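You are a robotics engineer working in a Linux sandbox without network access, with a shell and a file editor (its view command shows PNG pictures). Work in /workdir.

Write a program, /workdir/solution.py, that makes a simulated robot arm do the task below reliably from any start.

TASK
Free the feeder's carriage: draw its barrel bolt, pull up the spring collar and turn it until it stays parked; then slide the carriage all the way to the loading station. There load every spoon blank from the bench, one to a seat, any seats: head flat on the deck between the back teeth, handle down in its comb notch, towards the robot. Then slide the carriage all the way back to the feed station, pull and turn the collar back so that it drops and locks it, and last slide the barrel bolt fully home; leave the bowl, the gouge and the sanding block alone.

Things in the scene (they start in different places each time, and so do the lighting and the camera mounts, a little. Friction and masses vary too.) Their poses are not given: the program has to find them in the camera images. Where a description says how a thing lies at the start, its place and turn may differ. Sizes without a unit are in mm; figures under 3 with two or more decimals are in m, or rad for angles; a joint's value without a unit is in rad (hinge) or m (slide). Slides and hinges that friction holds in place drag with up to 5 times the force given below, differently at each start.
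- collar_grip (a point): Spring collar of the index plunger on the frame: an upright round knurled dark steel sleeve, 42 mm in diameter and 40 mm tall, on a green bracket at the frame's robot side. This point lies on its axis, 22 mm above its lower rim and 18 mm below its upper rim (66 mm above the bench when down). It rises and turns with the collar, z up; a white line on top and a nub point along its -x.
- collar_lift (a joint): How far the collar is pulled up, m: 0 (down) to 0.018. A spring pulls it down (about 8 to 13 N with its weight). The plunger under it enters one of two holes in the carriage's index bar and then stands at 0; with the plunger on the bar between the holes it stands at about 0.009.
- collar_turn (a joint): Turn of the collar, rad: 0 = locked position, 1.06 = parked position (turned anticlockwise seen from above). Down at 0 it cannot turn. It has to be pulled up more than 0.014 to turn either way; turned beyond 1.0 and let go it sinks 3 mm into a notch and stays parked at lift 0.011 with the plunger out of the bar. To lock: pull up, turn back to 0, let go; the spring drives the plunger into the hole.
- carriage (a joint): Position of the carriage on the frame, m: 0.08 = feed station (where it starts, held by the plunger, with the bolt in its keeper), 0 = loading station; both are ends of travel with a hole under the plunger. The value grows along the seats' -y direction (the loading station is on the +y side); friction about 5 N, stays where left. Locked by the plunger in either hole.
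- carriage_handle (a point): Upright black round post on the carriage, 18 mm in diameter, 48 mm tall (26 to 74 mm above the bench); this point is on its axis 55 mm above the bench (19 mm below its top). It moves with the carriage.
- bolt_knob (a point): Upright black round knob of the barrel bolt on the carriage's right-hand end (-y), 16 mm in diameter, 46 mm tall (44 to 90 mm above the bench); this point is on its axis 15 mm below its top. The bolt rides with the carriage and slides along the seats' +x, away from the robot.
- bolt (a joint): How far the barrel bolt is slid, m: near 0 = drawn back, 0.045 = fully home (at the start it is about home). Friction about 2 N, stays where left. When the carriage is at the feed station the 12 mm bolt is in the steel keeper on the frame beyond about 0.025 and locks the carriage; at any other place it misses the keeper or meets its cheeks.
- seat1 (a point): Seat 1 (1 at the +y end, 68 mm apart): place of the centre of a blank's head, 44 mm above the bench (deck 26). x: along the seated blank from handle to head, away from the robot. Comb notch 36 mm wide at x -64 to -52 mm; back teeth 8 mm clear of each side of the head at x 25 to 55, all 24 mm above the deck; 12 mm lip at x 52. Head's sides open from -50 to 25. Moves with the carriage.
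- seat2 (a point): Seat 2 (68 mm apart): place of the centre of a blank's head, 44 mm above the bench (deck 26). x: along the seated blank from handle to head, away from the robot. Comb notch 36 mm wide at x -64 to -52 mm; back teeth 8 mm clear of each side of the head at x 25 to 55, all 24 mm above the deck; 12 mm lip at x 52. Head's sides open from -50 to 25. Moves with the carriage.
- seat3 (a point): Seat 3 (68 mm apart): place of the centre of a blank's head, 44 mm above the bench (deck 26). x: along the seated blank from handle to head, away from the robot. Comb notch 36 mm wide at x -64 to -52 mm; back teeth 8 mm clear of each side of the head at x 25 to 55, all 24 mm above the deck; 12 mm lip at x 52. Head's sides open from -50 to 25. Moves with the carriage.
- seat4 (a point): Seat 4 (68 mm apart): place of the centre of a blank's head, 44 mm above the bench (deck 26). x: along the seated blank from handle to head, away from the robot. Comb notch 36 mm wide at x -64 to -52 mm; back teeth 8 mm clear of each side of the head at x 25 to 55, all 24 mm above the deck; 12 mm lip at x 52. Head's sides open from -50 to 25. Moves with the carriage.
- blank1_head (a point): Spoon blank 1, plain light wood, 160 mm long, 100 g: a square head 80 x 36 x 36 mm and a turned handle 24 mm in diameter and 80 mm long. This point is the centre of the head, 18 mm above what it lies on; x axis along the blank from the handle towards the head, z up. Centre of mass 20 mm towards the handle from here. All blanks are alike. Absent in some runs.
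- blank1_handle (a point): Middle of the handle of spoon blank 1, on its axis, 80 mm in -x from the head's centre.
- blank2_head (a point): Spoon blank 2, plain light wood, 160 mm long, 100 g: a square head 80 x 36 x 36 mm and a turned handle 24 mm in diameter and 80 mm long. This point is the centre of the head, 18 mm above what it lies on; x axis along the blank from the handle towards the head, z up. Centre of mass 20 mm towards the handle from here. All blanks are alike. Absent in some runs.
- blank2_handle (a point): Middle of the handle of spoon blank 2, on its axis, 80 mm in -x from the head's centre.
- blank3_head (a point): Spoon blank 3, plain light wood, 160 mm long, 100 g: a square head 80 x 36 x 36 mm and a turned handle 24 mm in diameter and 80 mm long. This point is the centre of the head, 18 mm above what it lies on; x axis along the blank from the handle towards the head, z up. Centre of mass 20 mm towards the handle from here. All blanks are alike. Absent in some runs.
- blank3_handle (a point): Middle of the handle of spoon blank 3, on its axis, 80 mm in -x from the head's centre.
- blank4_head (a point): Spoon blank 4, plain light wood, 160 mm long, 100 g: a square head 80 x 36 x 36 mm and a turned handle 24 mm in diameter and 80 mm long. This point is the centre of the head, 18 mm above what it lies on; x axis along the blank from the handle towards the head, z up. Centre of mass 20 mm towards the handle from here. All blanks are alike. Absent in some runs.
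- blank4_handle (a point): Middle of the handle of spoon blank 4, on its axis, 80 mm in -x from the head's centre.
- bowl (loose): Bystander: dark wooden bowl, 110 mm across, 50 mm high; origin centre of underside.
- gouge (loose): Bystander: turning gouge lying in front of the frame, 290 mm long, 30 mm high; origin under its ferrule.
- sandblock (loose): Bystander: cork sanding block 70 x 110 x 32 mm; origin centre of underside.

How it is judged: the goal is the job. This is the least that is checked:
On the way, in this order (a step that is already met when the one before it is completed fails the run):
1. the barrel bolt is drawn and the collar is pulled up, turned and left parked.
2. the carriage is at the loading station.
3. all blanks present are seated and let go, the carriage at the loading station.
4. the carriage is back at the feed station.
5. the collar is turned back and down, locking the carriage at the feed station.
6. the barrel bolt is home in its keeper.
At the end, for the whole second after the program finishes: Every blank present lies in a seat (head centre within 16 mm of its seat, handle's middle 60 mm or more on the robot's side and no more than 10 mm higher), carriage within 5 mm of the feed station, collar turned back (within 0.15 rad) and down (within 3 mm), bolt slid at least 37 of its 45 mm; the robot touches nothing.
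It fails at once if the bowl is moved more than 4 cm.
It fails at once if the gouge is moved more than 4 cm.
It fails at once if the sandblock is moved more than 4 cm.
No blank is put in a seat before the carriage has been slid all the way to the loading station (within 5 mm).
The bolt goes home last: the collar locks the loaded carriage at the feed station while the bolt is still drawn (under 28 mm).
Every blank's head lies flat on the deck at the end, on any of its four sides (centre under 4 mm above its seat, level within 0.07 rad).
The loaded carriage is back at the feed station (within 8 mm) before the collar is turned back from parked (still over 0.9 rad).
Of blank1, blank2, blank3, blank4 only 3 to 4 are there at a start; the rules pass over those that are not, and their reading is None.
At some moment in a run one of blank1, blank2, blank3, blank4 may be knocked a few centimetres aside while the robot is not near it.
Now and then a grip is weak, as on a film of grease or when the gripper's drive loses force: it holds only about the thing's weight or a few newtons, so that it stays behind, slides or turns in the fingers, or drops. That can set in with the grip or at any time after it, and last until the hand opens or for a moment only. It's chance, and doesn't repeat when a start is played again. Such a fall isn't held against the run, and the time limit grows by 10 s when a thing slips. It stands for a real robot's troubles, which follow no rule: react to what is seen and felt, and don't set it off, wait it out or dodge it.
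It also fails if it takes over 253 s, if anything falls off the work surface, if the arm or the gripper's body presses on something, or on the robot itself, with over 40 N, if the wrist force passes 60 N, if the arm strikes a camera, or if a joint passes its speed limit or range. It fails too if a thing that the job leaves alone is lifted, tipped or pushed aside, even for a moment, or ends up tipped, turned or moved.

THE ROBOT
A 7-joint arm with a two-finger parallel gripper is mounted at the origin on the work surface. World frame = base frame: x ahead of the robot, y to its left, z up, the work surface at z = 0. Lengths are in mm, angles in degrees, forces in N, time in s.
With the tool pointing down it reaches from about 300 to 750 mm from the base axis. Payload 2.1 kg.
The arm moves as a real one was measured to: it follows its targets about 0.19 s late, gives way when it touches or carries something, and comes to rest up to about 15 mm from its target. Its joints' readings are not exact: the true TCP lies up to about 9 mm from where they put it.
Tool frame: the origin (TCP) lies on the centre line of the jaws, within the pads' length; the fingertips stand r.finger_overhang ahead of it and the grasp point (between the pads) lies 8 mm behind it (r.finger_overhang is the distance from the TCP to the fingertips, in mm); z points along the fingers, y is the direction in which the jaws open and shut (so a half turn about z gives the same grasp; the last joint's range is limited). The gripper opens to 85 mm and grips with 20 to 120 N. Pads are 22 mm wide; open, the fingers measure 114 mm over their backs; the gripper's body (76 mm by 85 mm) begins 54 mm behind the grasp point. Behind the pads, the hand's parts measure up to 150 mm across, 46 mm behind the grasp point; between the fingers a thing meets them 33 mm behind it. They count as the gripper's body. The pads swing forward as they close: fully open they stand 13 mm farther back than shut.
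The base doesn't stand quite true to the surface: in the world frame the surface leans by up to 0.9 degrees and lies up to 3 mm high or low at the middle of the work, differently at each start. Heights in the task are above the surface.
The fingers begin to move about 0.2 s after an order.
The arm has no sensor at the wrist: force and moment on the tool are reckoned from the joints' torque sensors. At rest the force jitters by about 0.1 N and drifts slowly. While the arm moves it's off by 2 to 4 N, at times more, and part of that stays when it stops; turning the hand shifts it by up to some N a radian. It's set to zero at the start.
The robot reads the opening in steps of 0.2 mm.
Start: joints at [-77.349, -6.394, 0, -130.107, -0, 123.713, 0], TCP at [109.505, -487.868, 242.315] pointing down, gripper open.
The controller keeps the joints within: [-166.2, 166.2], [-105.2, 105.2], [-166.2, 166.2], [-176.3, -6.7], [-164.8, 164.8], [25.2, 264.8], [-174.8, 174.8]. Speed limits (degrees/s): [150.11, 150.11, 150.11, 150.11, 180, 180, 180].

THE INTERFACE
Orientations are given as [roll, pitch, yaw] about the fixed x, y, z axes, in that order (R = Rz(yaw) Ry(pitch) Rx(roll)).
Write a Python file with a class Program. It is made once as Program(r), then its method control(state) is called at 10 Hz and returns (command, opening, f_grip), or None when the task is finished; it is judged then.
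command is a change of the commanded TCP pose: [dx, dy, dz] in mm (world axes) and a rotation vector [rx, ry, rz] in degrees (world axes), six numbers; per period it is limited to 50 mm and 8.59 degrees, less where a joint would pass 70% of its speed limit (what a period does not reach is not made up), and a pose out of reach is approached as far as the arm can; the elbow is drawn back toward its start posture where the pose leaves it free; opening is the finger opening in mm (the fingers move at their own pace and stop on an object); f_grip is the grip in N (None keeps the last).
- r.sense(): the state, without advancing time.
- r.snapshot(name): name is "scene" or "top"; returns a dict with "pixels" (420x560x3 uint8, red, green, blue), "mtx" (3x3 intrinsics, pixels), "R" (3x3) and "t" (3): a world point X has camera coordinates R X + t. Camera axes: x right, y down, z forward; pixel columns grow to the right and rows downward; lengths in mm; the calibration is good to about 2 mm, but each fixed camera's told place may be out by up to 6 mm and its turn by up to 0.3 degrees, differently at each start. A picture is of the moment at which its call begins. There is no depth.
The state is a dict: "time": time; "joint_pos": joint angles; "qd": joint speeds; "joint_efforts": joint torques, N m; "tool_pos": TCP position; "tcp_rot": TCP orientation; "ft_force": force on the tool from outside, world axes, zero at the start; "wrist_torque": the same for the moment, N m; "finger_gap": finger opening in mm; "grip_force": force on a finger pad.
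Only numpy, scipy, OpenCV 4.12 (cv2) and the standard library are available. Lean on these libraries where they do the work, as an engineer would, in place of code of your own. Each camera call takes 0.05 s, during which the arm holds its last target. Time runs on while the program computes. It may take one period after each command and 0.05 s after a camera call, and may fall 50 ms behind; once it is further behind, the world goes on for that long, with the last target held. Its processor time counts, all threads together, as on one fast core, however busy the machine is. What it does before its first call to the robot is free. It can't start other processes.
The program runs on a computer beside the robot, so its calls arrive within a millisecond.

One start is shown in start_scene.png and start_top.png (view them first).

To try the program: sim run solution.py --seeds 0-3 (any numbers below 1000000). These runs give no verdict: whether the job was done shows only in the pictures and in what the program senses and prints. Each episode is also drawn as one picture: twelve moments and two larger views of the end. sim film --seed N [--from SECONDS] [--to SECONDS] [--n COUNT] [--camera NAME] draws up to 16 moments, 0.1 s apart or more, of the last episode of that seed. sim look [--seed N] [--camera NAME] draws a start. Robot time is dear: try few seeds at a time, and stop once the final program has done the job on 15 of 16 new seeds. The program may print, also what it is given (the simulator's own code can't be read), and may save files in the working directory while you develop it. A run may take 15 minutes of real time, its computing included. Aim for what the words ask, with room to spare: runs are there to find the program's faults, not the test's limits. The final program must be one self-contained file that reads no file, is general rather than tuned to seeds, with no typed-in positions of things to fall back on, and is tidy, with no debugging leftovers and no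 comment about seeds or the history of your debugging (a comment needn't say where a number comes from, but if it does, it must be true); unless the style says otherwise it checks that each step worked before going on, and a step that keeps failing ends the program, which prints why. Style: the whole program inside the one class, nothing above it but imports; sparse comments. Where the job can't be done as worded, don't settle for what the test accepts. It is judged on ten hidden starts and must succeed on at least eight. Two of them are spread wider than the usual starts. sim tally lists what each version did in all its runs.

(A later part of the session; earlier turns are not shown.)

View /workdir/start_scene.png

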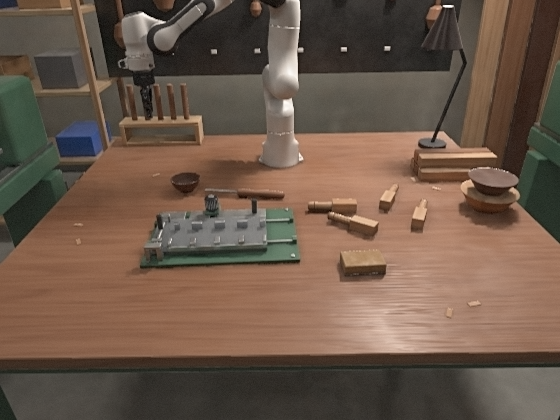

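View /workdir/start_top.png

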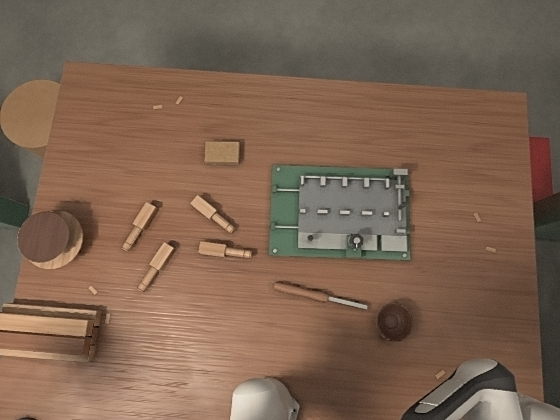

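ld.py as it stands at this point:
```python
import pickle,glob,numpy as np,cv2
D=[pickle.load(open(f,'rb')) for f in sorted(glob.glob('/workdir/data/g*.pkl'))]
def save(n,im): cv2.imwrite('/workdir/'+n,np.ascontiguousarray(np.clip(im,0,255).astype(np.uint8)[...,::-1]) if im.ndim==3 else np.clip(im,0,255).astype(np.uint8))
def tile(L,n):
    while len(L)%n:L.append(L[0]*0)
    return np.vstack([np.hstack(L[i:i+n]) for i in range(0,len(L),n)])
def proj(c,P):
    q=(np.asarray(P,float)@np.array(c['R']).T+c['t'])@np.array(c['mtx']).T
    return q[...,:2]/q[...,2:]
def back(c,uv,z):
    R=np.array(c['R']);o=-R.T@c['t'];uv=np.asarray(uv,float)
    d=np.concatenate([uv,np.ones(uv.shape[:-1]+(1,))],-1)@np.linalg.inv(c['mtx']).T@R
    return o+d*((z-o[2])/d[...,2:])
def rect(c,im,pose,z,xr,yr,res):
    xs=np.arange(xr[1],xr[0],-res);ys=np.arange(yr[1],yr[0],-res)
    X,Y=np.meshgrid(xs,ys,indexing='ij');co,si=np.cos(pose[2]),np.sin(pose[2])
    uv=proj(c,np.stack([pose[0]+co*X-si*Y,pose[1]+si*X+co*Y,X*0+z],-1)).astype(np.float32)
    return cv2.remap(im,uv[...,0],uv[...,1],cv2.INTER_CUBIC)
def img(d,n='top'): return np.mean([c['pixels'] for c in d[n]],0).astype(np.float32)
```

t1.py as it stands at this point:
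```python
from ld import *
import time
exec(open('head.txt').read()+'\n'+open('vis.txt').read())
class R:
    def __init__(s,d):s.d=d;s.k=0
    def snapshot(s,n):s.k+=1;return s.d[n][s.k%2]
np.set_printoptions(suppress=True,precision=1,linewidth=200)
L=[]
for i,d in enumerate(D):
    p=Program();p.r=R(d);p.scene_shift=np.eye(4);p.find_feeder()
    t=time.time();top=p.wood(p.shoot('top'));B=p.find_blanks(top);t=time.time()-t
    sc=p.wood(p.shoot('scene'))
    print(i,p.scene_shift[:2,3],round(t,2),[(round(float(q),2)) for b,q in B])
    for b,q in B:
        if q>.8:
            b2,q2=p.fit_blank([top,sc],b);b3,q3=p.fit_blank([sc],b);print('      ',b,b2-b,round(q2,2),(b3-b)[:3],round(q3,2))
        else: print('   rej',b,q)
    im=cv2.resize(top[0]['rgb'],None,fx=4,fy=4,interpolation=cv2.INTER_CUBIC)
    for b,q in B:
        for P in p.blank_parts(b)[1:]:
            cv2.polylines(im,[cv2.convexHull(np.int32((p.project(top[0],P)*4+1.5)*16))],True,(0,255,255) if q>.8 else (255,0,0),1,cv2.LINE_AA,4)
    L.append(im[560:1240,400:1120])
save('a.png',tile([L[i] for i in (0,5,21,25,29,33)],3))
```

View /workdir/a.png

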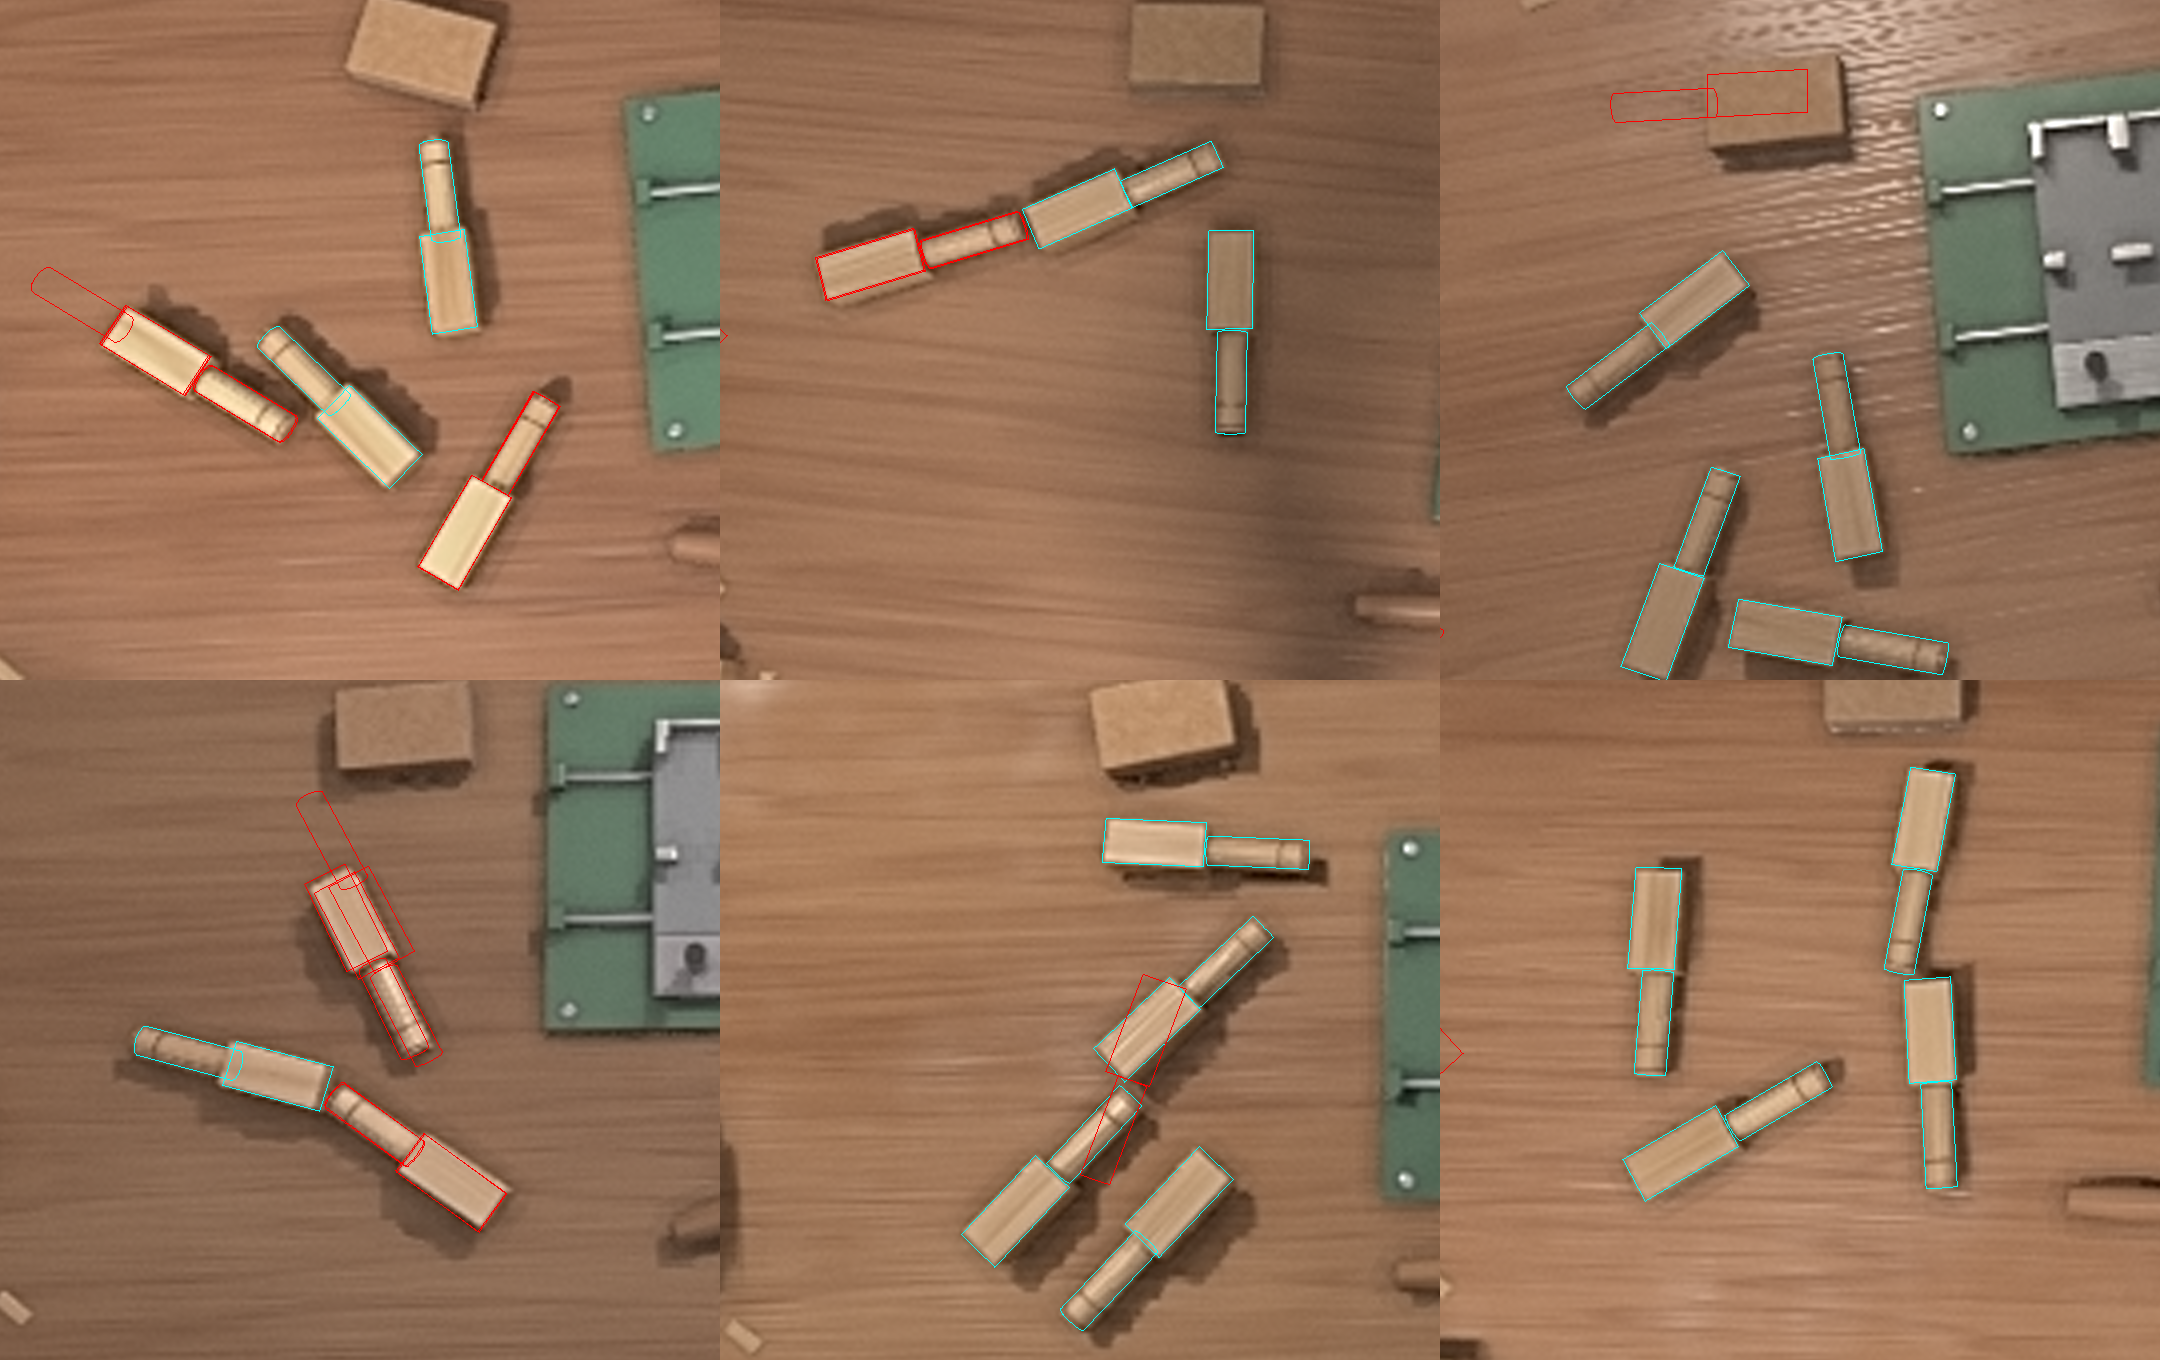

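```bash
cd /workdir; cat > solution.py <<'E'
import cv2
import numpy as np
from scipy.ndimage import map_coordinates
from scipy.optimize import least_squares
from scipy.spatial.transform import Rotation


class Program:
    """Unlock the feeder, load the spoon blanks, lock it again. Units: mm, degrees, N, s.

    Things are located in the top camera; the arm is tied to that picture by feeling the collar.
    The job is a generator that yields once per control period.
    """

    # Feeder frame: origin at the centre of the green plate, axes as the seats'.
    # Carriage parts are given at the feed station, the knob with the bolt home.
    PLATE = (-147.5, 147.5, -221, 221)
    DECK = (-122, 105, -201, 135)
    COLLAR, POST, KNOB = (-103, -39.5), (-98, 96), (11.5, -179.5)
    SEAT_X, SEAT_Y = 47, (-111.5, -43.5, 24.5, 92.5)
    DECK_Z, CAP_Z = 26, 88
    TRAVEL, THROW = 80, 45
    FULL_LIFT, PARK_LIFT, PARK_TURN = 18, 11, 61

    DT = 0.1
    LAG = np.array([0.02, 0.2, 0.4, 0.31, 0.07])  # the arm's response to its last five targets
    CLEAR_Z = 135
    LOOK_OUT = (270, -350, 190)
    TRIES = 5

    def __init__(self, r):
        self.r = r
        self.job = self.run()
        self.opening, self.grip = 85, 20
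        self.ref = None
        self.bias = np.zeros(6)
        self.servo = np.ones(6)
        self.offset = np.zeros(3)  # arm's reading minus camera's, for the same point
        self.bench_z = None
        self.count = 0
        self.clutter = None
        self.doubtful = set()

    def control(self, state):
        self.read(state)
        try:
            next(self.job)
        except StopIteration:
            return None
        except RuntimeError as why:
            print(f"Stopped at {state['time']:.1f} s: {why}")
            return None
        return self.command(), self.opening, self.grip

    # ------------------------------------------------------------------- the job

    def run(self):
        self.find_feeder()
        self.look()
        self.note_clutter()
        yield from self.register()
        yield from self.set_bolt(0)
        yield from self.set_collar(parked=True)
        yield from self.set_carriage(self.TRAVEL)
        yield from self.load(self.TRAVEL)
        yield from self.set_carriage(0)
        yield from self.load(0)
        yield from self.set_collar(parked=False)
        yield from self.set_bolt(self.THROW)
        if len(self.seated()) < self.count:
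            raise RuntimeError("a blank is out of its seat at the end")
        print(f"Done: {self.count} blanks loaded, carriage locked and bolted.")

    def register(self):
        """Let the jaws pull the soft arm onto the collar, across and along, and touch its top."""
        yield from self.centre_on_collar(0, 85, 62)
        self.offset[2] = yield from self.feel_collar()
        self.lift = 0
        yield from self.centre_on_collar(90, 85, 66)

    def centre_on_collar(self, turn, opening, height):
        jaws = self.place((0, 0, self.feeder[2] + turn), (0, 1))
        for shift in (0, 12, -12):
            spot = self.at(*self.COLLAR, height)
            aim = spot + [*(shift * jaws), 0]
            gap = yield from self.take(aim, self.feeder[2] + turn, opening, 25)
            held = 37 < gap < 47
            if held:
                self.offset[:2] += jaws * ((self.pose - np.r_[spot, 0, 0, 0])[:2] @ jaws)
            yield from self.let_go(opening)
            if held:
                return
        raise RuntimeError("the collar is not where the camera shows it")

    def feel_collar(self):
        """Height of the collar's top above its lowest position."""
        top = self.at(*self.COLLAR, self.CAP_Z)
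        self.opening = 0
        yield from self.move([*top[:2], self.pose[2]])
        yield from self.wait(lambda: self.gap < 3, 1.5)
        if not (yield from self.touch(top[2] - 25)):
            raise RuntimeError("the top of the collar was not felt")
        height = self.tips() - top[2]
        yield from self.rise(self.at(0, 0, self.CLEAR_Z - 10)[2])
        return height

    def set_collar(self, parked):
        goal, sense = (self.PARK_LIFT, 1) if parked else (0, -1)
        for _ in range(self.TRIES):
            yaw = self.feeder[2] + (0 if parked else self.PARK_TURN)
            gap = yield from self.take(self.at(*self.COLLAR, 64 + self.lift), yaw, 64, 70)
            if 37 < gap < 47:
                level = self.ref[2] + goal - self.lift
                way = self.FULL_LIFT - self.lift
                pulled = yield from self.shove((0, 0, 1, 0, 0, 0), way, 35, 28)
                if abs(pulled - way) < 4:
                    yield from self.twist(sense)
                    yield from self.move([*self.ref[:2], level], speed=60)
                    yield from self.wait(lambda: False, 0.3)
            yield from self.let_go(64)
            self.lift = yield from self.feel_collar()
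            if abs(self.lift - goal) < 1.4:
                return
            self.lift = np.clip(self.lift, 0, self.FULL_LIFT)
            if not parked:
                yield from self.step_back()
                yield from self.set_carriage(0)
        raise RuntimeError(f"the collar will not {'park' if parked else 'lock'}")

    def set_bolt(self, goal):
        for _ in range(self.TRIES):
            knob = self.at(self.KNOB[0] - self.THROW + self.bolt, self.KNOB[1] + self.shift, 64)
            yield from self.slide(knob, 90, (1, 0), goal - self.bolt, 26)
            if abs(self.bolt - goal) < 5:
                return
        raise RuntimeError(f"the bolt will not go {'home' if goal else 'back'}")

    def set_carriage(self, goal):
        for tried in range(self.TRIES + 1):
            if abs(self.shift - goal) < 2.5:
                return
            if tried < self.TRIES:
                post = self.at(self.POST[0], self.POST[1] + self.shift, 46)
                yield from self.slide(post, 0, (0, 1), goal - self.shift, 40)
        raise RuntimeError(f"the carriage will not reach the {'loading' if goal else 'feed'} station")

    def slide(self, spot, turn, axis, way, limit):
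        """Take an upright post, push it along a feeder axis to its stop, and look at the result."""
        gap = yield from self.take(spot, self.feeder[2] + turn, 50, 60)
        if 12 < gap < 24:
            direction = np.r_[np.sign(way) * self.place((0, 0, self.feeder[2]), axis), 0, 0, 0, 0]
            yield from self.shove(direction, abs(way), 45, limit)
            yield from self.move(self.pose[:3], speed=80)
        yield from self.let_go(50)
        yield from self.step_back()

    def load(self, station):
        hurried = False
        for _ in range(16):
            yield from self.set_carriage(station)
            seated = self.seated()
            if len(seated) >= self.count:
                return
            loose = [b for i, b in enumerate(self.blanks) if i not in seated.values()]
            if loose:
                blank, along, opening = self.choose_grasp(loose)
                others = [b for b in self.blanks if b is not blank]
                hang = yield from self.pick(blank, along, opening, verify=not hurried)
                hurried = hang is None
                if hang is not None:
                    yield from self.seat(self.free_seat(others, seated), station, along, hang)
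            yield from self.step_back()
        raise RuntimeError(f"only {len(self.seated())} of {self.count} blanks could be seated")

    def seated(self):
        """Which blank lies properly in which seat."""
        found = {}
        for i, b in enumerate(self.blanks):
            head, neck = self.local(self.feeder, self.place(b, [(0, 0), (-58, 0)])) - (self.SEAT_X, self.shift)
            for k, y in enumerate(self.SEAT_Y):
                if -7 < head[0] < 11 and abs(head[1] - y) < 8 and abs(neck[1] - y) < 7 and neck[0] < -40:
                    found[k] = i
        return {k: i for k, i in found.items() if k not in self.doubtful}

    def free_seat(self, others, seated):
        """The farthest seat with room, so that no blank is carried over another."""
        def room(k):
            bed = self.grid(self.SEAT_X + np.arange(-120, 41, 20), (self.SEAT_Y[k] + self.shift,))
            return min([40] + [self.distance_to_blank(b, self.place(self.feeder, bed)).min() for b in others])

        return max((k for k in range(4 - self.count, 4) if k not in seated), key=room)

    def choose_grasp(self, loose):
        options = []
        for b in loose:
            for along in (-20, -28, -10, 2):
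                for opening in (60, 53, 47):
                    backs = opening / 2 + np.array([0, 8, 15])
                    fingers = self.place(b, self.grid(along + np.array([-12, 0, 12]), np.r_[backs, -backs]))
                    room = [self.distance_to_blank(o, fingers).min() for o in self.blanks if o is not b]
                    room.append(np.linalg.norm(fingers[:, None] - self.obstacles, axis=2).min(initial=99) - 2)
                    on_feeder = self.over_plate(b[:2])
                    worth = min(*room, opening / 2 - 18) + 0.02 * min(*room, 50) - 0.08 * abs(along + 20)
                    worth += 6 if on_feeder else -2 * self.over_plate(fingers, 4).any()
                    options.append((worth, b, along, opening))
        return max(options, key=lambda o: o[0])[1:]

    def pick(self, blank, along, opening, verify):
        """Returns how far the blank hangs below the TCP, or None if it is not in the hand."""
        spot = self.place(blank, (along, 0)) + self.offset[:2]
        bearing = np.degrees(np.arctan2(spot[1], spot[0]))
        yaw = bearing + np.clip(self.wrap(blank[2] - bearing), -170, 170)
        on_feeder = self.over_plate(blank[:2])
        floor = self.offset[2] + self.DECK_Z if on_feeder else self.bench_z
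        self.opening = opening
        yield from self.move([*spot, self.offset[2] + self.CLEAR_Z], yaw)
        if verify and self.has_moved(blank):
            return None
        yield from self.settle(2.5)
        if (yield from self.move([*spot, floor + (65 if on_feeder else 50)], speed=150, guarded=True)):
            yield from self.touch(floor - 30)
        ground = self.tips()
        if not on_feeder and ground > floor + 22:
            yield from self.rise()
            return None
        if not on_feeder:
            self.bench_z = min(ground, floor + 5)
        self.ref[2] = self.pose[2] + 4
        gap = yield from self.close(50)
        hang = self.pose[2] - ground
        if not 20 < gap < 55:
            yield from self.let_go(opening)
            return None
        yield from self.rise(self.offset[2] + hang + 85)
        return hang if self.gap > 20 else None

    def seat(self, k, station, along, hang):
        spot = self.at(self.SEAT_X + 1.5 + along, self.SEAT_Y[k] + station, self.DECK_Z + hang)
        height = self.ref[2]
        if not self.over_plate(self.pose[:2]):
            gate = self.at(self.SEAT_X + along, max(self.PLATE[3], self.local(self.feeder, self.pose[:2])[1] - 150), 0)
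            yield from self.move([*gate[:2], height], self.feeder[2], speed=300)
        if self.gap > 20:
            yield from self.move([*spot[:2], height], self.feeder[2], speed=250)
        if self.gap < 20:
            return
        if (yield from self.move(spot + [0, 0, 38], speed=120, guarded=True)):
            yield from self.settle(1.2)
            yield from self.touch(spot[2] - 12)
        if self.pose[2] > spot[2] + 6:
            yield from self.shove((0, 0, -1, 0, 0, 0), self.pose[2] - spot[2], 30, 12)
        self.doubtful.discard(k)
        if self.pose[2] > spot[2] + 14:
            self.doubtful.add(k)
        self.ref[2] = self.pose[2]
        yield from self.let_go(48)

    # ----------------------------------------------------------------------- arm

    def read(self, state):
        turn = Rotation.from_euler("xyz", state["tcp_rot"], degrees=True)
        yaw = state["tcp_rot"][2]
        tilt = (turn * Rotation.from_euler("xz", [180, yaw], degrees=True).inv()).as_rotvec(degrees=True)
        if self.ref is not None:
            yaw = self.pose[5] + self.wrap(yaw - self.pose[5])
        self.pose = np.r_[state["tool_pos"], tilt[:2], yaw]
        self.wrench = np.r_[state["ft_force"], state["wrist_torque"]]
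        self.gap = state["finger_gap"]
        if self.ref is None:
            self.ref = self.pose * [1, 1, 1, 0, 0, 1]
            self.sent = np.tile(self.pose, (len(self.LAG), 1))

    def command(self):
        """Step towards ref plus an estimate of what joint friction and sag take away."""
        def turn(p):
            return Rotation.from_rotvec([p[3], p[4], 0], degrees=True) * Rotation.from_euler("z", p[5], degrees=True)

        self.bias += 0.6 * self.servo * (self.LAG @ self.sent - self.pose - self.bias)
        limit = np.array([20, 20, 20, 4, 4, 6])
        self.bias = np.clip(self.bias, -limit, limit)
        last = self.sent[0]
        step = self.ref + self.bias - last
        step /= max(1, np.linalg.norm(step[:3]) / 49, np.linalg.norm(step[3:]) / 8.4)
        self.sent = np.vstack([last + step, self.sent[:-1]])
        return np.r_[step[:3], (turn(last + step) * turn(last).inv()).as_rotvec(degrees=True)]

    def at(self, x, y, z):
        """A point of the feeder frame as the arm reads it."""
        return self.place(self.feeder, (x, y, z)) + self.offset

    def overhang(self, gap):
        return self.r.finger_overhang - 13 * (max(gap, 0) / 85) ** 2.4

    def tips(self):
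        return self.pose[2] - self.overhang(self.gap)

    def wait(self, done, timeout):
        for _ in range(round(timeout / self.DT)):
            if done():
                return
            yield

    def settle(self, tolerance):
        yield from self.wait(lambda: np.linalg.norm((self.pose - self.ref)[[0, 1, 5]]) < tolerance, 1.5)

    def move(self, goal, yaw=None, speed=420, guarded=False):
        """Move on an arc about the base; a guarded move gives up, returning False, on contact."""
        def polar(p, angle):
            return np.array([np.hypot(p[0], p[1]), np.arctan2(p[1], p[0]), p[2], angle])

        start = polar(self.ref, self.ref[5])
        way = polar(goal, self.ref[5] if yaw is None else yaw) - start
        length = np.linalg.norm([way[0], way[1] * (start[0] + max(way[0], 0)), way[2]])
        swing = np.degrees(way[1])
        time = max(length / speed, abs(swing) / 65, abs(way[3]) / 76, abs(swing - way[3]) / 100, self.DT)
        profile = np.cumsum(np.convolve(np.ones(int(np.ceil(time / self.DT))), [1, 2, 2, 1]))
        push = self.wrench[2]
        for share in profile / profile[-1]:
            radius, bearing, z, angle = start + share * way
            self.ref = np.array([radius * np.cos(bearing), radius * np.sin(bearing), z, 0, 0, angle])
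            yield
            if guarded and self.wrench[2] - push > 8:
                self.ref[2] = self.pose[2]
                return False
        return True

    def rise(self, z=None):
        z = self.offset[2] + self.CLEAR_Z if z is None else z
        yield from self.move([*self.ref[:2], self.pose[2] + 8], speed=400) if False else ()
        self.servo[:] = 1
        yield from self.move([*self.ref[:2], max(z, self.ref[2])], speed=160)
        yield from self.wait(lambda: self.pose[2] > z - 12, 1)

    def touch(self, lowest, speed=28):
        """Sink until something is felt; False if nothing is."""
        self.servo[2] = 0
        free, heights = self.wrench[2], [self.pose[2]] * 2
        while self.ref[2] > lowest - 12:
            self.ref[2] -= speed * self.DT
            yield
            heights.append(self.pose[2])
            push = self.wrench[2] - free
            if push > 9 or push > 4 and heights[-3] - heights[-1] < 0.3 * speed * self.DT:
                self.ref[2] = self.pose[2] - 2
                return True
        return False

    def shove(self, direction, way, speed, limit):
        """Push until the thing stalls at the end of its way, resists too much or is lost."""
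        direction = np.array(direction, float)
        start, free, done = self.pose, self.wrench, [0.0]
        for _ in range(round((way + 110) / speed / self.DT)):
            self.ref += direction * speed * self.DT
            yield
            done.append((self.pose - start) @ direction)
            stalled = len(done) > 7 and done[-1] - done[-4] < 0.8
            if (free - self.wrench) @ direction > limit or done[-1] > way + 8 or stalled and done[-1] > way - 4:
                break
        return done[-1]

    def twist(self, sense):
        """Turn the hand until the collar meets its stop."""
        free = self.wrench[5]
        for _ in range(self.PARK_TURN // 4 + 7):
            self.ref[5] += 4 * sense
            yield
            if (free - self.wrench[5]) * sense > 1.2:
                break
        yield from self.wait(lambda: False, 0.3)

    def close(self, force):
        self.servo[:] = 0
        self.opening, self.grip = 0, force
        gaps = [self.gap]
        while len(gaps) < 6 or abs(gaps[-1] - gaps[-2]) > 0.5 and len(gaps) < 20:
            yield
            gaps.append(self.gap)
        yield
        return self.gap

    def take(self, spot, yaw, opening, force):
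        """Grip an upright part with the fingertips at spot; returns the gap, 0 if the way is blocked."""
        self.opening = opening
        yield from self.move([*spot[:2], self.offset[2] + self.CLEAR_Z - 5], yaw)
        yield from self.settle(3)
        yield from self.wait(lambda: self.gap > opening - 3, 1)
        if not (yield from self.move(spot + [0, 0, self.overhang(30)], speed=90, guarded=True)):
            return 0
        yield from self.wait(lambda: False, 0.2)
        yield from self.settle(2)
        gap = yield from self.close(force)
        self.ref[:3] = self.pose[:3]
        return gap

    def let_go(self, opening):
        self.opening = opening
        yield from self.wait(lambda: self.gap > opening - 3, 1.2)
        yield from self.rise()

    def step_back(self):
        """Clear the cameras' view and look."""
        yield from self.rise()
        yield from self.move(self.LOOK_OUT, self.feeder[2])
        yield from self.wait(lambda: False, 0.3)
        self.look()

    # ------------------------------------------------------------------ geometry

    @staticmethod
    def wrap(angle):
        return (angle + 180) % 360 - 180

    @staticmethod
    def place(pose, pts):
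        """Points of the frame with planar pose (x, y, yaw), in its parent's frame."""
        out = np.array(pts, float)
        c, s = np.cos(np.radians(pose[2])), np.sin(np.radians(pose[2]))
        out[..., :2] = out[..., :2] @ np.array([[c, s], [-s, c]]) + pose[:2]
        return out

    def local(self, pose, pts):
        out = np.array(pts, float)
        out[..., :2] -= pose[:2]
        return self.place((0, 0, -pose[2]), out)

    @staticmethod
    def grid(*axes):
        return np.stack(np.meshgrid(*axes, indexing="ij"), -1).reshape(-1, len(axes)).astype(float)

    def over_plate(self, pts, margin=0):
        p = self.local(self.feeder, pts)
        return (abs(p[..., 0]) < self.PLATE[1] + margin) & (abs(p[..., 1]) < self.PLATE[3] + margin)

    def blank_parts(self, b):
        """Head, handle and top of the head of a blank b = (x, y, yaw, z) as point sets."""
        ring = [(x, 12 * np.cos(a), 12 * np.sin(a)) for x in (-120, -40) for a in np.arange(12) * np.pi / 6]
        parts = self.grid((-40, 40), (-18, 18), (-18, 18)), ring, self.grid((-40, 40), (-18, 18), (18,))
        return [self.place(b, p) + [0, 0, b[3]] for p in parts]

    def distance_to_blank(self, b, pts):
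        x, y = self.local(b, pts).T[:2]
        head = np.hypot(np.maximum(abs(x) - 40, 0), np.maximum(abs(y) - 18, 0))
        handle = np.hypot(np.maximum(abs(x + 80) - 40, 0), np.maximum(abs(y) - 12, 0))
        return np.minimum(head, handle)

    # -------------------------------------------------------------------- vision

    def look(self):
        self.top, self.scene = self.shoot("top"), self.shoot("scene")
        self.shift = self.find_post((*self.POST, 0), (0, 1, 0), self.TRAVEL, (40, 74))
        drawn = (self.KNOB[0] - self.THROW, self.KNOB[1] + self.shift, 0)
        self.bolt = self.find_post(drawn, (1, 0, 0), self.THROW, (52, 90))
        self.blanks = self.find_blanks()
        self.count = max(self.count, len(self.blanks))

    def shoot(self, name):
        shots = [self.r.snapshot(name) for _ in range(2)]
        cam = shots[0]
        return {"rgb": np.mean([s["pixels"] for s in shots], 0, dtype=np.float32),
                "P": np.asarray(cam["mtx"]) @ np.c_[cam["R"], cam["t"]]}

    @staticmethod
    def project(view, pts):
        q = np.asarray(pts) @ view["P"][:, :3].T + view["P"][:, 3]
        return q[..., :2] / q[..., 2:]

    def sample(self, view, image, pts):
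        uv = self.project(view, pts)
        return map_coordinates(image, [uv[..., 1], uv[..., 0]], order=1, mode="nearest")

    def draw(self, view, pts, window=None, blur=1.3):
        """Soft silhouette of a convex body in a window (u, v, width, height) of the picture."""
        u, v, w, h = window or (0, 0, *view["rgb"].shape[1::-1])
        uv = (self.project(view, pts) - [u, v]) * 3 + 1
        fine = np.zeros((3 * h, 3 * w), np.uint8)
        cv2.fillConvexPoly(fine, cv2.convexHull(np.int32(np.round(uv * 16))), 255, cv2.LINE_AA, 4)
        coarse = cv2.resize(fine, (w, h), interpolation=cv2.INTER_AREA)
        return cv2.GaussianBlur(np.float32(coarse) / 255, (0, 0), blur)

    def cover(self, view, b, window=None, blur=1.3):
        return np.minimum(sum(self.draw(view, p, window, blur) for p in self.blank_parts(b)[:2]), 1)

    def window(self, view, pts, margin):
        uv, size = self.project(view, pts), np.array(view["rgb"].shape[1::-1])
        u, v = np.clip(uv.min(0) - margin, 0, size - 8).astype(int)
        w, h = np.clip(uv.max(0) + margin + 1, (u + 8, v + 8), size).astype(int) - (u, v)
        return (u, v, w, h), np.s_[v:v + h, u:u + w]

    def fit(self, view, image, weight, parts, guess, margin=5):
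        """Planar pose at which the silhouettes of parts(pose), each of one level, best match an image."""
        window, crop = self.window(view, np.vstack(parts(guess)), margin)
        near = sum(self.draw(view, p, window, margin / 2) for p in parts(guess)) > 0.02
        wt = (weight[crop] * near).ravel()
        seen = image[crop].ravel() * wt

        def residual(step):
            basis = np.stack([wt] + [self.draw(view, p, window).ravel() * wt for p in parts(guess + step)], 1)
            return basis @ np.linalg.lstsq(basis, seen, rcond=1e-3)[0] - seen

        def jacobian(step):
            return np.stack([residual(step + d) - residual(step - d) for d in np.eye(3) / 2], 1)

        return guess + least_squares(residual, np.zeros(3), jacobian, x_scale=6, max_nfev=8, ftol=5e-3).x

    def plan_view(self, image, cell, height):
        axes = np.arange(150, 950, cell), np.arange(-650, 650, cell)
        cells = self.grid(*axes, (0,))
        cells[:, 2] = height(cells)
        cells = cells.reshape(len(axes[0]), len(axes[1]), 3)
        return cells, np.float32(self.sample(self.top, image, cells))

    def search(self, plan, cell, reach, angles, shape):
        """Best contrast, and its angle, at each cell between the two regions shape(x, y) marks."""
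        n = int(reach / cell)
        pts = self.grid(*[np.arange(-n, n + 1) * cell] * 2)
        scores = []
        for angle in angles:
            inside, around = shape(*self.local((0, 0, angle), pts).T)
            kernel = (inside / inside.sum() - around / around.sum()).reshape(2 * n + 1, -1)
            scores.append(cv2.filter2D(plan, -1, np.float32(kernel), borderType=cv2.BORDER_CONSTANT))
        return np.max(scores, 0), angles[np.argmax(scores, 0)]

    def find_feeder(self):
        def rim(x, y):
            out = np.maximum(abs(x) - self.PLATE[1], abs(y) - self.PLATE[3])
            return (out < 0) & (out > -30), (out >= 0) & (out < 30)

        self.top = self.shoot("top")
        r, g, b = cv2.split(self.top["rgb"])
        green = (g - r) / (r + g + b + 10)
        cells, plan = self.plan_view(green, 6, lambda c: 10)
        score, angle = self.search(plan, 6, 310, np.arange(-30, 31, 3), rim)
        if score.max() < 0.05:
            raise RuntimeError("the feeder is not to be seen")
        at = np.unravel_index(score.argmax(), score.shape)
        bodies = (self.grid(self.PLATE[:2], self.PLATE[2:], (10,)),
                  self.grid(self.DECK[:2], self.DECK[2:], (14, self.DECK_Z)))
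        self.feeder = self.fit(self.top, green, np.ones_like(green), lambda p: [self.place(p, q) for q in bodies],
                               np.r_[cells[at][:2], angle[at]], 10)

    def find_post(self, origin, axis, way, heights):
        """How far along its way a black upright post of the feeder stands."""
        steps = np.arange(-20, way + 20.1, 0.5)
        body = self.grid((-3, 0, 3), (-3, 0, 3), np.linspace(*heights, 6)) + origin
        pts = self.place(self.feeder, steps[:, None, None] * axis + body)
        light = self.sample(self.top, np.log(self.top["rgb"].sum(2) + 30), pts).mean(1)
        contrast = light[:-52] + light[52:] - 2 * light[26:-26] - 0.5 * abs(light[:-52] - light[52:])
        return steps[26:-26][contrast.argmax()]

    def wood(self, view):
        """An image that is high on light wood and about 0 on bench and feeder, and where it holds."""
        r, g, b = cv2.split(view["rgb"])
        plate = self.draw(view, self.place(self.feeder, self.grid(self.PLATE[:2], self.PLATE[2:], (0, 12))), blur=1.7)
        bench = self.grid(np.arange(300, 800, 10), np.arange(150, 600, 10), (0,))
        hue = np.median(self.sample(view, (g - b) / np.maximum(r - b, 8), bench))
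        warmth = np.median(self.sample(view, r - b, bench))
        on_bench = (g - b - hue * (r - b)) / (0.17 * warmth) * (r - g > 0.15 * warmth)
        on_plate = (r - b) / (1.2 * warmth)
        valid = (plate < 0.03) | (plate > 0.97)
        return np.clip(np.where(plate > 0.5, on_plate, on_bench), -0.3, 2) * valid, valid

    def fit_blank(self, image, valid, b):
        """A blank's refined pose and the correlation of its silhouette with the image."""
        b = np.r_[self.fit(self.top, image, valid, lambda p: self.blank_parts((*p, b[3])), b[:3]), b[3]]
        window, crop = self.window(self.top, np.vstack(self.blank_parts(b)), 7)
        cover = self.cover(self.top, b, window)
        used = valid[crop] & (self.cover(self.top, b, window, 3) > 0.02)
        if (cover * used).sum() < 0.5 * cover.sum():
            return b, 0
        return b, np.corrcoef(cover[used], image[crop][used])[0, 1]

    def find_blanks(self):
        def outline(x, y):
            half = np.where(x > 0, 18, 12)
            inside = (abs(x) < 80) & (abs(y) < half)
            return inside, (abs(x) < 92) & (abs(y) < half + 14) & ~inside

        def height(pts):
            return np.where(self.over_plate(pts), self.DECK_Z + 18, 18)

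        image, valid = self.wood(self.top)
        if self.clutter is not None:
            valid &= ~self.clutter
        cells, plan = self.plan_view(image * valid, 5, lambda c: height(c) + 6)
        score, angle = self.search(plan, 5, 100, np.arange(0, 360, 8), outline)
        radius = np.hypot(cells[..., 0], cells[..., 1])
        score[(radius < 240) | (radius > 830) | (cells[..., 0] < 220) | (cells[..., 1] > 590)] = 0
        found = []
        for _ in range(10):
            at = np.unravel_index(score.argmax(), score.shape)
            if score[at] < 0.08:
                break
            trials = []
            for yaw in (angle[at], angle[at] + 180):
                head = self.place((*cells[at][:2], yaw), (40, 0))
                trials.append(self.fit_blank(image, valid, np.r_[head, yaw, height(head)]))
            found.append(max(trials, key=lambda t: t[1]))
            along = self.local((*cells[at][:2], angle[at]), cells)
            score[(abs(along[..., 0]) < 100) & (abs(along[..., 1]) < 26)] = 0
        blanks = []
        for b, match in sorted(found, key=lambda t: -t[1]):
            spine = self.place(b, self.grid(np.arange(-110, 31, 10), (0,)))
            if len(blanks) == 4 or match < 0.55 or any(np.mean(self.distance_to_blank(o, spine) < 2) > 0.4 for o in blanks):
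                continue
            b, match = self.fit_blank(image, valid, b)
            self.dbg.append(round(float(match),2))
            if match > (0.6 if len(blanks) < self.count else 0.87):
                blanks.append(b)
                valid = valid & (self.cover(self.top, b) < 0.1)
        return blanks

    def note_clutter(self):
        """Light wood that is no blank stays where it is: ignore it, and keep the fingers off it."""
        if self.count < 3:
            raise RuntimeError(f"only {self.count} blanks are to be seen")
        image = cv2.GaussianBlur(self.wood(self.top)[0], (0, 0), 1)
        cover = np.max([self.cover(self.top, b, blur=2) for b in self.blanks], 0)
        rest = np.uint8((image > 0.35 * np.median(image[cover > 0.8])) & (cover < 0.05))
        cells, plan = self.plan_view(cv2.morphologyEx(rest, cv2.MORPH_OPEN, np.ones((7, 7))), 4, lambda c: 16)
        self.obstacles = cells[(plan > 0.5) & ~self.over_plate(cells, 10)][:, :2]
        self.clutter = np.zeros(rest.shape, np.uint8)
        for u, v in np.int32(np.round(self.project(self.top, np.c_[self.obstacles, np.full(len(self.obstacles), 16)]))):
            cv2.circle(self.clutter, (u, v), 2, 1, -1)
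        self.clutter = self.clutter > 0

    def has_moved(self, b):
        """Whether the scene camera, which sees under the hand, shows a change at a blank."""
        now = self.shoot("scene")
        window, crop = self.window(now, np.vstack(self.blank_parts(b)), 6)
        used = self.cover(now, b, window, 3) > 0.1
        c = np.corrcoef(*[self.wood(view)[0][crop][used] for view in (self.scene, now)])[0, 1]
        self.dbg.append(('moved',round(float(c),2)))
        return c < 0.8
E
python3 - <<'E'
s=open('/workdir/solution.py').read()
s=s.replace("        yield from self.move([*self.ref[:2], self.pose[2] + 8], speed=400) if False else ()\n","")
s=s.replace("        self.lift = 0\n        yield from self.centre","        self.bench_z, self.lift = self.offset[2], 0\n        yield from self.centre")
s=s.replace("        self.bench_z = None\n","")
open('/workdir/solution.py','w').write(s)
E
cat > t1.py <<'E'
from ld import *
import time
from solution import Program
class R:
    finger_overhang=11
    def __init__(s,d):s.d=d;s.k=0
    def snapshot(s,n):s.k+=1;return s.d[n][s.k%2]
np.set_printoptions(suppress=True,precision=1,linewidth=200)
L=[]
for i,d in enumerate(D):
    p=Program(R(d));p.dbg=[];p.find_feeder()
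    t=time.time();p.look();p.note_clutter();t=time.time()-t;a=p.dbg;p.dbg=[];t2=time.time();p.look();t2=time.time()-t2
    print(i,p.shift,p.bolt,p.count,round(t,2),round(t2,2),a,p.dbg,len(p.obstacles),[p.choose_grasp([b])[1:] for b in p.blanks])
E
OMP_NUM_THREADS=1 python3 t1.py
```

```text
0 -3.0 48.5 4 0.51 0.48 [0.96, 0.96, 0.94, 0.93] [0.96, 0.96, 0.94, 0.93] 972 [(-20, 60), (-20, 60), (-20, 60), (-20, 60)]
1 -4.0 51.5 3 0.56 0.49 [0.94, 0.91, 0.9, 0.83, 0.83, 0.83, 0.62, 0.61, 0.52] [0.94, 0.91, 0.9] 1565 [(-20, 60), (-20, 60), (-20, 60)]
2 -5.0 47.5 4 0.52 0.5 [0.97, 0.95, 0.93, 0.92] [0.97, 0.95, 0.93, 0.92] 1007 [(-20, 60), (-20, 60), (-20, 60), (-20, 60)]
3 -4.0 47.5 3 0.51 0.5 [0.96, 0.96, 0.95] [0.96, 0.96, 0.95] 1156 [(-20, 60), (-20, 60), (-20, 60)]
4 -2.0 41.5 4 0.51 0.5 [0.95, 0.94, 0.92, 0.91] [0.95, 0.94, 0.92, 0.91] 859 [(-20, 60), (-20, 60), (-20, 60), (-20, 60)]
5 -0.5 47.0 3 0.51 0.51 [0.95, 0.92, 0.94] [0.95, 0.92, 0.94] 1287 [(-20, 60), (-20, 60), (-20, 60)]
6 -1.0 49.5 3 0.49 0.49 [0.95, 0.93, 0.91] [0.95, 0.93, 0.91] 1267 [(-20, 60), (-20, 60), (-20, 60)]
7 0.0 44.5 3 0.52 0.5 [0.96, 0.95, 0.94] [0.96, 0.95, 0.94] 1439 [(-20, 60), (-20, 60), (-20, 60)]
8 -3.0 46.5 4 0.53 0.49 [0.97, 0.97, 0.95, 0.92] [0.97, 0.97, 0.95, 0.92] 1250 [(-20, 60), (-20, 60), (-20, 60), (-20, 60)]
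9 -2.5 49.5 4 0.49 0.52 [0.94, 0.93, 0.9, 0.89] [0.94, 0.93, 0.9, 0.89] 1122 [(-20, 60), (-20, 60), (-20, 60), (2, 53)]
10 -3.0 46.5 4 0.5 0.5 [0.97, 0.96, 0.95, 0.95] [0.97, 0.96, 0.95, 0.95] 1289 [(-20, 60), (-20, 60), (2, 53), (-20, 60)]
11 -0.5 50.0 4 0.53 0.51 [0.95, 0.93, 0.92, 0.91] [0.95, 0.93, 0.92, 0.91] 1368 [(-20, 60), (-20, 60), (-20, 60), (-20, 60)]
12 42.0 31.0 4 0.53 0.49 [0.96, 0.95, 0.95, 0.92] [0.96, 0.95, 0.95, 0.92] 832 [(-20, 60), (-20, 60), (-20, 60), (-20, 60)]
13 -2.5 49.0 3 0.53 0.51 [0.97, 0.95, 0.94] [0.97, 0.95, 0.94] 1177 [(-20, 60), (-20, 60), (-10, 60)]
14 0.5 43.5 4 0.53 0.52 [0.97, 0.97, 0.96, 0.95] [0.97, 0.97, 0.96, 0.95] 1306 [(-20, 60), (-20, 60), (-20, 60), (-20, 60)]
15 0.0 41.5 4 0.54 0.53 [0.96, 0.95, 0.94, 0.95] [0.96, 0.95, 0.95, 0.95] 1114 [(-20, 60), (-20, 60), (-20, 60), (-20, 60)]
16 40.0 8.5 4 0.54 0.53 [0.97, 0.97, 0.96, 0.95] [0.97, 0.97, 0.96, 0.95] 1197 [(-20, 60), (-20, 60), (-20, 60), (-20, 60)]
17 -5.0 47.0 3 0.53 0.52 [0.97, 0.96, 0.92] [0.97, 0.96, 0.92] 795 [(-20, 60), (-20, 60), (-20, 60)]
18 -1.0 46.5 4 0.48 0.45 [0.97, 0.97, 0.95, 0.95] [0.97, 0.97, 0.95, 0.95] 801 [(-20, 60), (-20, 60), (-20, 60), (-20, 60)]
19 40.0 37.5 4 0.48 0.48 [0.96, 0.96, 0.93, 0.91] [0.96, 0.96, 0.93, 0.91] 1287 [(-20, 60), (-20, 60), (-20, 60), (-20, 60)]
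20 -0.5 43.0 3 0.52 0.5 [0.97, 0.96, 0.96] [0.97, 0.96, 0.96] 1346 [(-20, 60), (-20, 60), (-20, 60)]
21 -1.0 48.5 4 0.49 0.47 [0.96, 0.94, 0.92, 0.92] [0.96, 0.94, 0.92, 0.92] 1179 [(-20, 60), (-20, 60), (-20, 60), (-10, 53)]
22 -1.0 50.5 4 0.51 0.51 [0.97, 0.96, 0.96, 0.95] [0.97, 0.96, 0.96, 0.95] 1334 [(-20, 60), (-20, 60), (-20, 60), (-20, 60)]
23 0.5 45.5 3 0.52 0.49 [0.96, 0.94, 0.94, 0.57] [0.96, 0.94, 0.94] 1472 [(-20, 60), (-20, 60), (-20, 60)]
24 -6.0 46.5 3 0.51 0.49 [0.96, 0.96, 0.95] [0.96, 0.96, 0.95] 954 [(-20, 60), (-20, 60), (-20, 60)]
25 0.0 42.0 3 0.55 0.53 [0.96, 0.92, 0.95] [0.96, 0.92, 0.95] 816 [(-20, 60), (-20, 60), (-20, 60)]
26 -1.0 49.0 3 0.52 0.51 [0.95, 0.95, 0.94] [0.95, 0.95, 0.94] 758 [(2, 53), (-20, 60), (-20, 60)]
27 -1.0 45.5 3 0.57 0.51 [0.97, 0.96, 0.95, 0.51, 0.51, 0.5] [0.96, 0.97, 0.95] 1405 [(-20, 60), (-20, 60), (-20, 60)]
28 -0.5 41.0 3 0.54 0.52 [0.96, 0.95, 0.94, 0.52] [0.96, 0.95, 0.95] 1203 [(-20, 60), (-20, 60), (-20, 60)]
29 -0.5 40.5 4 0.53 0.51 [0.94, 0.92, 0.91, 0.94] [0.94, 0.92, 0.91, 0.94] 1250 [(-20, 60), (-20, 60), (-20, 60), (-20, 60)]
30 0.0 49.0 3 0.58 0.58 [0.97, 0.97, 0.95] [0.97, 0.97, 0.95] 1242 [(-20, 60), (-20, 60), (-20, 60)]
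31 -1.5 41.0 4 0.59 0.56 [0.98, 0.97, 0.96, 0.95] [0.98, 0.97, 0.96, 0.95] 1365 [(-20, 60), (-20, 60), (-20, 60), (-20, 60)]
32 -3.0 50.5 3 0.57 0.55 [0.95, 0.94, 0.93, 0.49, 0.51] [0.95, 0.94, 0.94] 1138 [(-20, 60), (-20, 60), (-20, 60)]
33 -1.0 48.0 4 0.53 0.53 [0.95, 0.94, 0.93, 0.94] [0.95, 0.94, 0.93, 0.94] 1100 [(-20, 60), (-20, 60), (-20, 60), (-20, 60)]
34 41.5 9.0 4 0.53 0.53 [0.98, 0.96, 0.95, 0.95] [0.98, 0.96, 0.95, 0.95] 1388 [(-20, 53), (2, 60), (-20, 60), (-20, 60)]
35 -1.5 42.5 3 0.55 0.52 [0.97, 0.94, 0.94] [0.97, 0.94, 0.94] 1218 [(-20, 60), (-20, 60), (-20, 60)]
36 -0.5 44.5 4 0.52 0.52 [0.97, 0.96, 0.96, 0.94] [0.97, 0.96, 0.95, 0.94] 1317 [(-20, 60), (-20, 60), (-20, 60), (-20, 60)]
37 -2.0 46.5 3 0.5 0.51 [0.97, 0.96, 0.95] [0.97, 0.96, 0.94] 700 [(-20, 60), (-20, 60), (-20, 60)]
38 0.5 39.0 4 0.53 0.51 [0.96, 0.96, 0.95, 0.95] [0.96, 0.96, 0.95, 0.95] 1326 [(-20, 60), (-20, 60), (-20, 60), (-20, 60)]
39 -1.0 45.5 3 0.6 0.53 [0.96, 0.96, 0.95, 0.52, 0.52] [0.96, 0.96, 0.95] 1370 [(-20, 60), (-20, 60), (-20, 60)]
```

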